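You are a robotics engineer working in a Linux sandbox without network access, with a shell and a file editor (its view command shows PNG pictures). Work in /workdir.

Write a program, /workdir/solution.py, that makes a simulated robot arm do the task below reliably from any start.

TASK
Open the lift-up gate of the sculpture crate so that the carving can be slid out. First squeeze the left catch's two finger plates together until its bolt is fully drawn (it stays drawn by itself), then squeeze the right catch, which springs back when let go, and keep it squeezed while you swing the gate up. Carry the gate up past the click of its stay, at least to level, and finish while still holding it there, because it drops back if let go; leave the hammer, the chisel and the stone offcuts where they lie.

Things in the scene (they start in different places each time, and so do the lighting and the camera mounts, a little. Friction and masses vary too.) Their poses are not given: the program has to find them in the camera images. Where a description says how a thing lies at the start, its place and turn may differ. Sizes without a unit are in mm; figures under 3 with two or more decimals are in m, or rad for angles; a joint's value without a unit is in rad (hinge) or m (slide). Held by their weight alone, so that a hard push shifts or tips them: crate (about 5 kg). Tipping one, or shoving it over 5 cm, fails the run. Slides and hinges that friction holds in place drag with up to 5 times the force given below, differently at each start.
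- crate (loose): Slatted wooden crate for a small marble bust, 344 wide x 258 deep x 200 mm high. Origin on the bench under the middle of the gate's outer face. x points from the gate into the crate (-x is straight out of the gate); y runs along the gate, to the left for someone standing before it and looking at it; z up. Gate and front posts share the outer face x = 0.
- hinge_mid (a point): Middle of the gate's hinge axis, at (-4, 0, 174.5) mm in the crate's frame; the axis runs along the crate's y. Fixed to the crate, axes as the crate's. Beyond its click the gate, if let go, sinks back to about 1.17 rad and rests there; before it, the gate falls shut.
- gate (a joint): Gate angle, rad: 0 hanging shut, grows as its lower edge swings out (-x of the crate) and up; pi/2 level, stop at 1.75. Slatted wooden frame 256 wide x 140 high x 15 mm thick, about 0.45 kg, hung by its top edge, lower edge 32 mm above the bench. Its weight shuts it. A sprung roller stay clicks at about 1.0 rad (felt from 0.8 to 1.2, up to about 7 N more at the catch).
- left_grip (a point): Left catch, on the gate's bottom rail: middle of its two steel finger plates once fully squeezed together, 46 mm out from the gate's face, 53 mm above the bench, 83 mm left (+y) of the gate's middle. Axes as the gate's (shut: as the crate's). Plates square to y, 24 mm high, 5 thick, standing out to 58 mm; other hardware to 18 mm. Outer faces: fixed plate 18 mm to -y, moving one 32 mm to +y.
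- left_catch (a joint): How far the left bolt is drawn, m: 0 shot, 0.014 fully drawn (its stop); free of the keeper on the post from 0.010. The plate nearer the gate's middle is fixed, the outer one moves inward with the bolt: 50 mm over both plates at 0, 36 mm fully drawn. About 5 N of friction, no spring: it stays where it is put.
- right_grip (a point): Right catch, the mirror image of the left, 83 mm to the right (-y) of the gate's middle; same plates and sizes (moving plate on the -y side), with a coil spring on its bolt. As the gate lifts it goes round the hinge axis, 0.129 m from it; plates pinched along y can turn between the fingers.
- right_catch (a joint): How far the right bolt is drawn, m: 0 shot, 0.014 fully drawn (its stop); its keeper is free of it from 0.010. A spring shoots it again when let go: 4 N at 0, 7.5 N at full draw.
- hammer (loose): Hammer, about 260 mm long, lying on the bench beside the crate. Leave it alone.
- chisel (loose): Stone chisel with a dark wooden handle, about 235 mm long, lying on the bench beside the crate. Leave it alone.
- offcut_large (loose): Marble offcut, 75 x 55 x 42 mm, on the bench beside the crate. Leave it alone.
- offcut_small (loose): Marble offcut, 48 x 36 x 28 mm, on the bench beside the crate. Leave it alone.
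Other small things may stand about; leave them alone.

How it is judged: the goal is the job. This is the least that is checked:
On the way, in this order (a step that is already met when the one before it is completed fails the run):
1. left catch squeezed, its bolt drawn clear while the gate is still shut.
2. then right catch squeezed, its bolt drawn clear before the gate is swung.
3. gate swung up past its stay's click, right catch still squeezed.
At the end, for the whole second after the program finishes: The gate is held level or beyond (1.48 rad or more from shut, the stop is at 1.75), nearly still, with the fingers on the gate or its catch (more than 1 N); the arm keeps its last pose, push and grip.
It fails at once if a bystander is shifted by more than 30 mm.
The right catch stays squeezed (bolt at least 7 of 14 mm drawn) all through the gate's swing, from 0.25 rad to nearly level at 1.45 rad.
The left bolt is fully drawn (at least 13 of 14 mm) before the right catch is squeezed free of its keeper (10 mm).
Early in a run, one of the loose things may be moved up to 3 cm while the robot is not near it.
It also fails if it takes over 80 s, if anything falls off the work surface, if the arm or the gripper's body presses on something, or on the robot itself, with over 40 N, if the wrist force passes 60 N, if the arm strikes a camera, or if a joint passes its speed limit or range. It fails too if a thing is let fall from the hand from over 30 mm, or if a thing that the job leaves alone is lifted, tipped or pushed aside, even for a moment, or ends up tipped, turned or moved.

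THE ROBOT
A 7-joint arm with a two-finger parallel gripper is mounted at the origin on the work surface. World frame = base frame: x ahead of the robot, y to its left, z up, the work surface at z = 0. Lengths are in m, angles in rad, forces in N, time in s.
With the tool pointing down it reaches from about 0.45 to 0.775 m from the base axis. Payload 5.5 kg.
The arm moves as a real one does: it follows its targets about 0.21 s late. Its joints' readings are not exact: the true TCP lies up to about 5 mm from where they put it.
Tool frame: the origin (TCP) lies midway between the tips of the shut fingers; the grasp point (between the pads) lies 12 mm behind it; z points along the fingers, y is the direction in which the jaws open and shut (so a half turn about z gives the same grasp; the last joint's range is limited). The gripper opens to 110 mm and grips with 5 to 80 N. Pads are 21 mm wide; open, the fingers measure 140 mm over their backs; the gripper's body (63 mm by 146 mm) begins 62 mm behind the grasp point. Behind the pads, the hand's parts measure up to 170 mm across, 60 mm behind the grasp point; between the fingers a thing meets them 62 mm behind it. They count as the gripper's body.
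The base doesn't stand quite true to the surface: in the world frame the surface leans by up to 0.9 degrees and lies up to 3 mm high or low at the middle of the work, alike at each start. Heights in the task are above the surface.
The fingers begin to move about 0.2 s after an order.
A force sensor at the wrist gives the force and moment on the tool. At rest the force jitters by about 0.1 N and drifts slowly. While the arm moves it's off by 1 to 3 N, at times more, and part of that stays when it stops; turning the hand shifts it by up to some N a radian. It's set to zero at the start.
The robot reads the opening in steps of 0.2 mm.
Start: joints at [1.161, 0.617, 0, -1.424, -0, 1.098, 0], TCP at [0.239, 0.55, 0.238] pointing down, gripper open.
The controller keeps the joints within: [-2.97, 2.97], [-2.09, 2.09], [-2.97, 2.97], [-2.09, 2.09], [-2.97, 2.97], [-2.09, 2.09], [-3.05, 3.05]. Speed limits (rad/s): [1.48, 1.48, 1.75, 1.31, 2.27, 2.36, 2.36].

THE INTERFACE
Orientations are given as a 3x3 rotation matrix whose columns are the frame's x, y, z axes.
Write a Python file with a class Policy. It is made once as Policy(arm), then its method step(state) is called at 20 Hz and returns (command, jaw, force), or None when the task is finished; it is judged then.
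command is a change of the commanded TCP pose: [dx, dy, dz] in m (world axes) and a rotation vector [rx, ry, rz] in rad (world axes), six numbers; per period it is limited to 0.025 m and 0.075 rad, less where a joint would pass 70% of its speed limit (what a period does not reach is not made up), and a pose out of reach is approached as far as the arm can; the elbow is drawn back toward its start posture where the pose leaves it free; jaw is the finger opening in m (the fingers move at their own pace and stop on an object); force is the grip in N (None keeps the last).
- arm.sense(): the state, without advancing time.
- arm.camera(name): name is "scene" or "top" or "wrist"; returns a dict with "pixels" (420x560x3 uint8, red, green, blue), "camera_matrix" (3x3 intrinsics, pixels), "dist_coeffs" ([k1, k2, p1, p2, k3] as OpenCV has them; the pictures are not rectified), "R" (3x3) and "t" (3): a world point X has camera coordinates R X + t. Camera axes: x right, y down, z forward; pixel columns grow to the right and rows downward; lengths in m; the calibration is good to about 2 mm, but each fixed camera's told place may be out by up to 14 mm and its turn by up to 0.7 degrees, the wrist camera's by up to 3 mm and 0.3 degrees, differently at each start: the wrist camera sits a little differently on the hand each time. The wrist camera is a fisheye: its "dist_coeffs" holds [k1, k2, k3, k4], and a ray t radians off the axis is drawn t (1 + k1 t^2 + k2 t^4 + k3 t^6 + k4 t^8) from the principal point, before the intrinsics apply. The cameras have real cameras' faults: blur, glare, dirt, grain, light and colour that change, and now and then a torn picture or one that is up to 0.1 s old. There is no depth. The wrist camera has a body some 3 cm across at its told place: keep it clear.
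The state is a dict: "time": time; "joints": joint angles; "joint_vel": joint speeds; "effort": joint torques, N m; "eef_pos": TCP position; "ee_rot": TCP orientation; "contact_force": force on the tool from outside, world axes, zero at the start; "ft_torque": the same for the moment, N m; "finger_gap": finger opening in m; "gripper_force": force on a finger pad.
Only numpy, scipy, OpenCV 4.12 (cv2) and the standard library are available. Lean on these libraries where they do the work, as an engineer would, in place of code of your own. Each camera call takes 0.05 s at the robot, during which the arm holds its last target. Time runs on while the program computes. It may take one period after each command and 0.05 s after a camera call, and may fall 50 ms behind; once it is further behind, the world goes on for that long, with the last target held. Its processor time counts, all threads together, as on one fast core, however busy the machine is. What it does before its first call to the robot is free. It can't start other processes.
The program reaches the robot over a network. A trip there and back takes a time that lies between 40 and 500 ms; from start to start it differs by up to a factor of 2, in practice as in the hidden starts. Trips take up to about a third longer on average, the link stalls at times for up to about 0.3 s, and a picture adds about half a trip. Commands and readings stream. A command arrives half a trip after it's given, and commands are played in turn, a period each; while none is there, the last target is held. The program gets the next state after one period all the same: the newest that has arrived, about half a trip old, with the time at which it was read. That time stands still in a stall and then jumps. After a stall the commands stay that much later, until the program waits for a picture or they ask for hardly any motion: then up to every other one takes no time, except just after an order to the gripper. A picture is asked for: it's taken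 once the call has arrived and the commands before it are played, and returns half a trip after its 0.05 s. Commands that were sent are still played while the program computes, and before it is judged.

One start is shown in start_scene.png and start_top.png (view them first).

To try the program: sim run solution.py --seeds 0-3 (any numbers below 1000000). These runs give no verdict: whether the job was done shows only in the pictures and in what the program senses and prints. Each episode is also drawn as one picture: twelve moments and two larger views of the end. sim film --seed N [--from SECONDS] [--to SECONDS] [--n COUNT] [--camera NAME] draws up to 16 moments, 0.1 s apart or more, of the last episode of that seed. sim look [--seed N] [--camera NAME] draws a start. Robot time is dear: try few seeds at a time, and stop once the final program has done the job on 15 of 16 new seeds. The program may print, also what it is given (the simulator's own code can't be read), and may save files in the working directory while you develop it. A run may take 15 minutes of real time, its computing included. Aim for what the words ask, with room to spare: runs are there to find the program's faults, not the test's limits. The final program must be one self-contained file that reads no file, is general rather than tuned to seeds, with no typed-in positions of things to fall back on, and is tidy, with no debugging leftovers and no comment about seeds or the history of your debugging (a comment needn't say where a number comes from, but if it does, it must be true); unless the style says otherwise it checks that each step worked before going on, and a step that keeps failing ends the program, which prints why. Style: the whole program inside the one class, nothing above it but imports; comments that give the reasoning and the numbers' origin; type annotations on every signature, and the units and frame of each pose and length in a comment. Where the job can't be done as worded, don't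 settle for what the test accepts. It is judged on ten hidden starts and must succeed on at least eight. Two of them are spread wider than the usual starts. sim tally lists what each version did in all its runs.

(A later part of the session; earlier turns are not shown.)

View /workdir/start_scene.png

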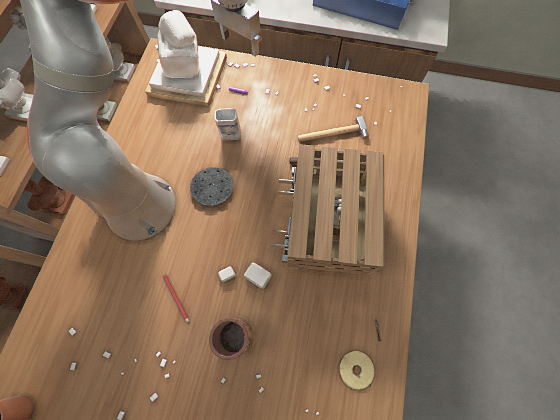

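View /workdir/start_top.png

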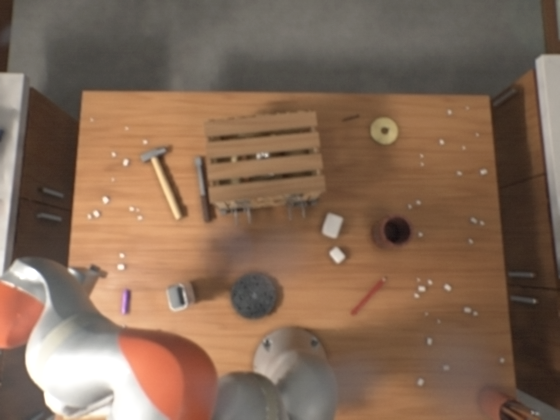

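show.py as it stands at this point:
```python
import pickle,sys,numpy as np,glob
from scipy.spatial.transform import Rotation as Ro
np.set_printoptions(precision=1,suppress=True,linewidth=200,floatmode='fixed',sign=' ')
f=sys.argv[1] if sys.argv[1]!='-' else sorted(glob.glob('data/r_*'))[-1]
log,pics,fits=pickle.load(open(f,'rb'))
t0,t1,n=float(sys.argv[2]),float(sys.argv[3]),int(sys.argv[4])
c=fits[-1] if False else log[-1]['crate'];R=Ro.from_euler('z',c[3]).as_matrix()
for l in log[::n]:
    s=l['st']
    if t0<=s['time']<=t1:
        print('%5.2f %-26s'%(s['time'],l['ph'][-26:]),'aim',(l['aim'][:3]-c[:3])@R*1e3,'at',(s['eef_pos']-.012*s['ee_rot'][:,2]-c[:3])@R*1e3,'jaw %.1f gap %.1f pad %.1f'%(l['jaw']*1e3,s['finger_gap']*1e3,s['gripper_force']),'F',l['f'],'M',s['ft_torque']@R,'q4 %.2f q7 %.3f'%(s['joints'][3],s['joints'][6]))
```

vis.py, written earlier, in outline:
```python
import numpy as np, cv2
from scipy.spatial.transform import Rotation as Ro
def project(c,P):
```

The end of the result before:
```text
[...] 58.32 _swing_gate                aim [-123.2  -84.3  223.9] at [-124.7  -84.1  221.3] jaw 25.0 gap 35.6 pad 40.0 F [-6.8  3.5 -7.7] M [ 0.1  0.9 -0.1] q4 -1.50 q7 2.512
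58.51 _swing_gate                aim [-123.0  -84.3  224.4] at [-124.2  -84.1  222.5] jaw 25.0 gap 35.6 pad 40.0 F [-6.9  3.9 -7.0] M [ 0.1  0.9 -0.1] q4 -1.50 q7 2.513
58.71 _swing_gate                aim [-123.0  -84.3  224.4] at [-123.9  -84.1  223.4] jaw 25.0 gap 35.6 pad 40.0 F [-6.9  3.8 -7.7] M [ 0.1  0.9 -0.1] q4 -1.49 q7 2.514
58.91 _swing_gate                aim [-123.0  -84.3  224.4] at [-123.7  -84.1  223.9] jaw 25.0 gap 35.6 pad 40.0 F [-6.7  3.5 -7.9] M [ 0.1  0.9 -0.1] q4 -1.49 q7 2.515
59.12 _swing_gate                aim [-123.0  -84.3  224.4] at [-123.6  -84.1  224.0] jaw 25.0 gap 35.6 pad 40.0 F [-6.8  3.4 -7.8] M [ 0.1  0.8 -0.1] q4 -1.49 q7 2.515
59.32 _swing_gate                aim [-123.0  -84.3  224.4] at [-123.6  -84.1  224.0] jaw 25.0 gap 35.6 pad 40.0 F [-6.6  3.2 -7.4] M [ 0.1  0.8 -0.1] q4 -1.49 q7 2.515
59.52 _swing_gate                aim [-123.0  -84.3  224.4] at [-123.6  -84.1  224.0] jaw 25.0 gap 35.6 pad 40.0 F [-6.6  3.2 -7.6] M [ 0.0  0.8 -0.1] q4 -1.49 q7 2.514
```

View /workdir/pics/film_10_13.png

```bash
cd /workdir; python3 show.py - 29 42 8; cat > ends.py <<'E'
import pickle,sys,cv2,numpy as np
from vis import project
from scipy.spatial.transform import Rotation as Ro
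rows=[]
for f in sys.argv[1:]:
    log,pics,fits=pickle.load(open(f,'rb')); c=log[-1]['crate']; g=log[-1]['aim'][:3]
    row=[]
    for n,t,v,_ in pics[-3:]:
        u=project(v,(g if n=='wrist' else g+Ro.from_euler('z',c[3]).apply([.04,.08,0]))[None])[0].astype(int); h=100 if n=='wrist' else 80
        im=cv2.copyMakeBorder(v['pixels'][...,::-1].copy(),h,h,h,h,0)[u[1]:u[1]+2*h,u[0]:u[0]+2*h]
        row.append(cv2.resize(im,(600,600),interpolation=cv2.INTER_CUBIC))
    rows.append(np.hstack(row))
cv2.imwrite('o.png',np.vstack(rows))
E
python3 ends.py data/r_*
```

View /workdir/o.png

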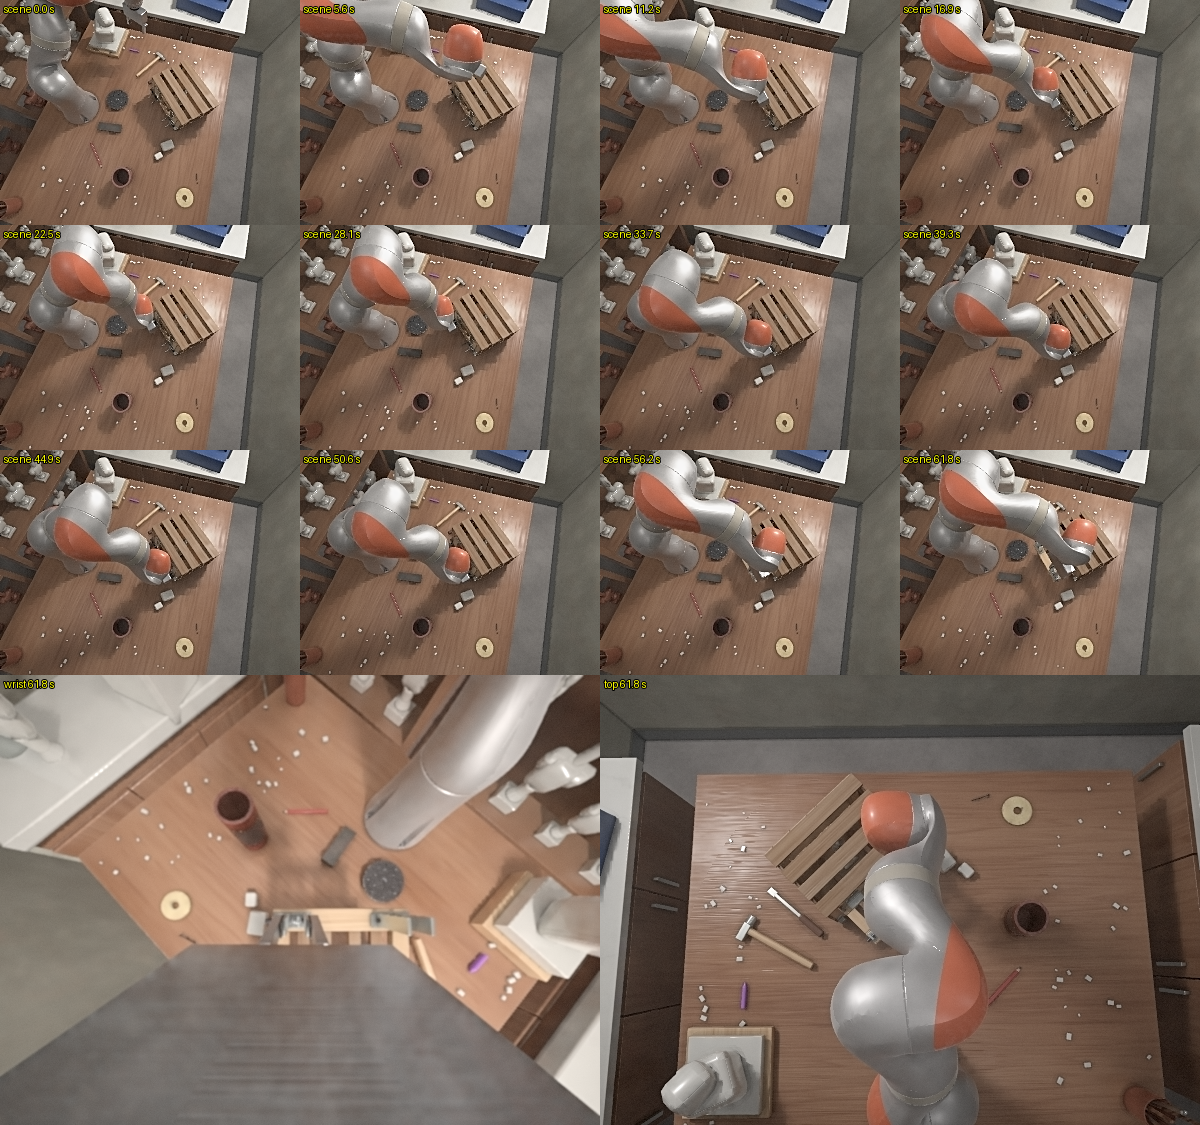

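```text
29.31 _draw_catch/_squeeze       aim [-47.0  82.0  53.0] at [-46.9  81.9  53.0] jaw 25.0 gap 35.6 pad 40.0 F [-0.2 -2.0  2.0] M [-0.5  0.3  0.4] q4 -2.04 q7 2.543
29.72 _draw_catch/_squeeze       aim [-47.0  82.0  53.0] at [-46.9  81.9  53.0] jaw 25.0 gap 35.6 pad 40.0 F [-0.2 -1.1  2.3] M [-0.4  0.3  0.4] q4 -2.04 q7 2.545
30.12 _let_go                    aim [-47.0  82.0  53.0] at [-46.9  81.9  53.0] jaw 76.0 gap 35.6 pad 40.0 F [-0.3 -1.0  2.6] M [-0.3  0.3  0.4] q4 -2.04 q7 2.546
30.52 _let_go/_move              aim [-47.0  82.0  60.3] at [-47.0  82.0  52.9] jaw 76.0 gap 76.0 pad 0.0 F [-0.2  0.3  0.2] M [-0.0  0.3  0.0] q4 -2.04 q7 2.547
30.91 _let_go/_move              aim [-47.0  82.0  86.8] at [-47.0  82.0  61.9] jaw 76.0 gap 76.0 pad 0.0 F [ 0.1  0.1 -0.6] M [-0.0  0.3  0.0] q4 -2.04 q7 2.549
31.31 _draw_catch/_move          aim [-47.0  81.7 100.0] at [-46.9  82.0  86.9] jaw 76.0 gap 76.0 pad 0.0 F [ 0.3  0.2  0.0] M [-0.0  0.3  0.0] q4 -2.05 q7 2.555
31.72 _draw_catch/_move          aim [-47.0  59.8 100.0] at [-47.0  80.3  99.3] jaw 76.0 gap 76.0 pad 0.0 F [-0.0  0.4 -0.0] M [ 0.0  0.3  0.0] q4 -2.04 q7 2.554
32.11 _draw_catch/_move          aim [-47.0  15.2 100.0] at [-46.9  57.8  99.9] jaw 76.0 gap 76.0 pad 0.0 F [ 0.4  0.5  0.2] M [ 0.0  0.3  0.0] q4 -2.01 q7 2.512
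32.52 _draw_catch/_move          aim [-47.0 -35.6 100.0] at [-46.7  12.6  99.9] jaw 76.0 gap 76.0 pad 0.0 F [ 0.3  0.1  0.7] M [-0.0  0.3  0.0] q4 -1.94 q7 2.434
32.92 _draw_catch/_move          aim [-47.0 -76.0 100.0] at [-46.7 -37.4  99.9] jaw 76.0 gap 76.0 pad 0.0 F [-0.1 -0.5  0.9] M [-0.0  0.4  0.0] q4 -1.84 q7 2.358
33.32 _draw_catch/_settle        aim [-47.0 -90.0 100.0] at [-46.9 -76.2  99.9] jaw 76.0 gap 76.0 pad 0.0 F [-0.5  0.4 -0.2] M [-0.0  0.3  0.0] q4 -1.76 q7 2.301
33.72 _draw_catch/_settle        aim [-47.0 -90.0 100.0] at [-47.0 -89.3  99.9] jaw 76.0 gap 76.0 pad 0.0 F [ 0.1  0.4 -0.3] M [-0.0  0.3  0.0] q4 -1.73 q7 2.279
34.11 _draw_catch/_settle        aim [-47.0 -90.0 100.0] at [-47.0 -90.0  99.9] jaw 76.0 gap 76.0 pad 0.0 F [-0.0  0.4  0.4] M [-0.0  0.3  0.0] q4 -1.73 q7 2.272
34.52 _draw_catch/_settle        aim [-47.0 -90.0 100.0] at [-47.0 -90.0  99.9] jaw 76.0 gap 76.0 pad 0.0 F [ 0.1  0.5  0.0] M [-0.0  0.3  0.0] q4 -1.73 q7 2.266
34.91 _draw_catch/_settle        aim [-47.0 -90.0 100.0] at [-47.0 -90.0  99.9] jaw 76.0 gap 76.0 pad 0.0 F [ 0.1  0.5  0.2] M [-0.0  0.3  0.0] q4 -1.73 q7 2.262
35.32 _draw_catch/_settle        aim [-47.0 -90.0 100.0] at [-47.0 -90.0  99.9] jaw 76.0 gap 76.0 pad 0.0 F [ 0.1  0.6  0.3] M [-0.0  0.3  0.0] q4 -1.73 q7 2.257
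35.70 _draw_catch/_settle        aim [-47.0 -90.0 100.0] at [-47.0 -90.0  99.9] jaw 76.0 gap 76.0 pad 0.0 F [ 0.0  0.4  0.3] M [-0.0  0.4  0.0] q4 -1.73 q7 2.254
36.12 _draw_catch/_move          aim [-47.0 -90.0  99.9] at [-47.0 -90.0  99.9] jaw 76.0 gap 76.0 pad 0.0 F [-0.0 -0.0  0.0] M [-0.0  0.3  0.0] q4 -1.73 q7 2.251
36.51 _draw_catch/_move          aim [-47.0 -90.0  93.9] at [-47.0 -90.0  99.6] jaw 76.0 gap 76.0 pad 0.0 F [ 0.1 -0.1 -0.1] M [-0.0  0.3  0.0] q4 -1.73 q7 2.248
36.92 _draw_catch/_move          aim [-47.0 -90.0  81.7] at [-47.0 -90.0  93.2] jaw 76.0 gap 76.0 pad 0.0 F [ 0.1  0.0 -0.4] M [-0.0  0.3  0.0] q4 -1.73 q7 2.243
37.31 _draw_catch/_move          aim [-47.0 -90.0  67.9] at [-47.0 -90.0  81.3] jaw 76.0 gap 76.0 pad 0.0 F [-0.1  0.2 -0.2] M [-0.0  0.3  0.0] q4 -1.73 q7 2.237
37.71 _draw_catch/_move          aim [-47.0 -90.0  56.8] at [-47.0 -90.0  67.6] jaw 76.0 gap 76.0 pad 0.0 F [-0.2  0.1 -0.7] M [-0.0  0.3  0.0] q4 -1.73 q7 2.231
38.12 _draw_catch/_settle        aim [-47.0 -90.0  53.0] at [-47.0 -90.0  56.7] jaw 58.0 gap 76.0 pad 0.0 F [-0.3 -0.2 -0.4] M [-0.0  0.3  0.0] q4 -1.73 q7 2.227
38.52 _draw_catch/_settle        aim [-47.0 -90.0  53.0] at [-47.0 -90.0  53.2] jaw 58.0 gap 64.6 pad 0.0 F [-0.2 -0.3 -0.3] M [-0.0  0.3  0.0] q4 -1.73 q7 2.225
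38.91 _draw_catch/_squeeze       aim [-47.0 -90.0  53.0] at [-47.0 -90.0  53.0] jaw 57.2 gap 58.1 pad 0.0 F [ 0.1 -0.2  0.0] M [-0.0  0.3  0.0] q4 -1.73 q7 2.224
39.32 _draw_catch/_squeeze       aim [-47.0 -90.0  53.0] at [-47.0 -90.0  52.9] jaw 55.6 gap 57.1 pad 0.0 F [-0.1 -0.0 -0.0] M [-0.0  0.3  0.0] q4 -1.73 q7 2.224
39.71 _draw_catch/_squeeze       aim [-47.0 -90.0  53.0] at [-47.0 -90.0  52.9] jaw 54.0 gap 55.9 pad 0.0 F [-0.1 -0.1 -0.1] M [-0.0  0.3  0.0] q4 -1.73 q7 2.224
40.11 _draw_catch/_squeeze       aim [-47.0 -90.0  53.0] at [-47.0 -90.0  52.9] jaw 52.4 gap 54.7 pad 0.0 F [-0.1  0.0 -0.1] M [-0.0  0.3  0.0] q4 -1.73 q7 2.224
40.52 _draw_catch/_squeeze       aim [-47.0 -90.0  53.0] at [-47.0 -90.0  52.9] jaw 50.8 gap 53.0 pad 0.0 F [-0.3 -0.0 -0.1] M [-0.0  0.3  0.0] q4 -1.73 q7 2.223
40.92 _draw_catch/_squeeze       aim [-47.0 -89.9  53.0] at [-47.0 -90.4  52.9] jaw 49.7 gap 51.5 pad 2.2 F [-0.4 -4.3 -1.7] M [-0.8  0.5 -0.1] q4 -1.73 q7 2.223
41.31 _draw_catch/_squeeze       aim [-47.0 -89.7  53.0] at [-47.0 -90.4  52.9] jaw 49.1 gap 50.1 pad 2.3 F [-0.5 -4.5 -1.9] M [-0.8  0.5 -0.2] q4 -1.73 q7 2.223
41.71 _draw_catch/_squeeze       aim [-47.0 -89.6  53.0] at [-47.0 -90.2  53.0] jaw 48.5 gap 49.4 pad 2.3 F [-0.6 -4.8 -1.9] M [-0.9  0.5 -0.2] q4 -1.73 q7 2.223
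```

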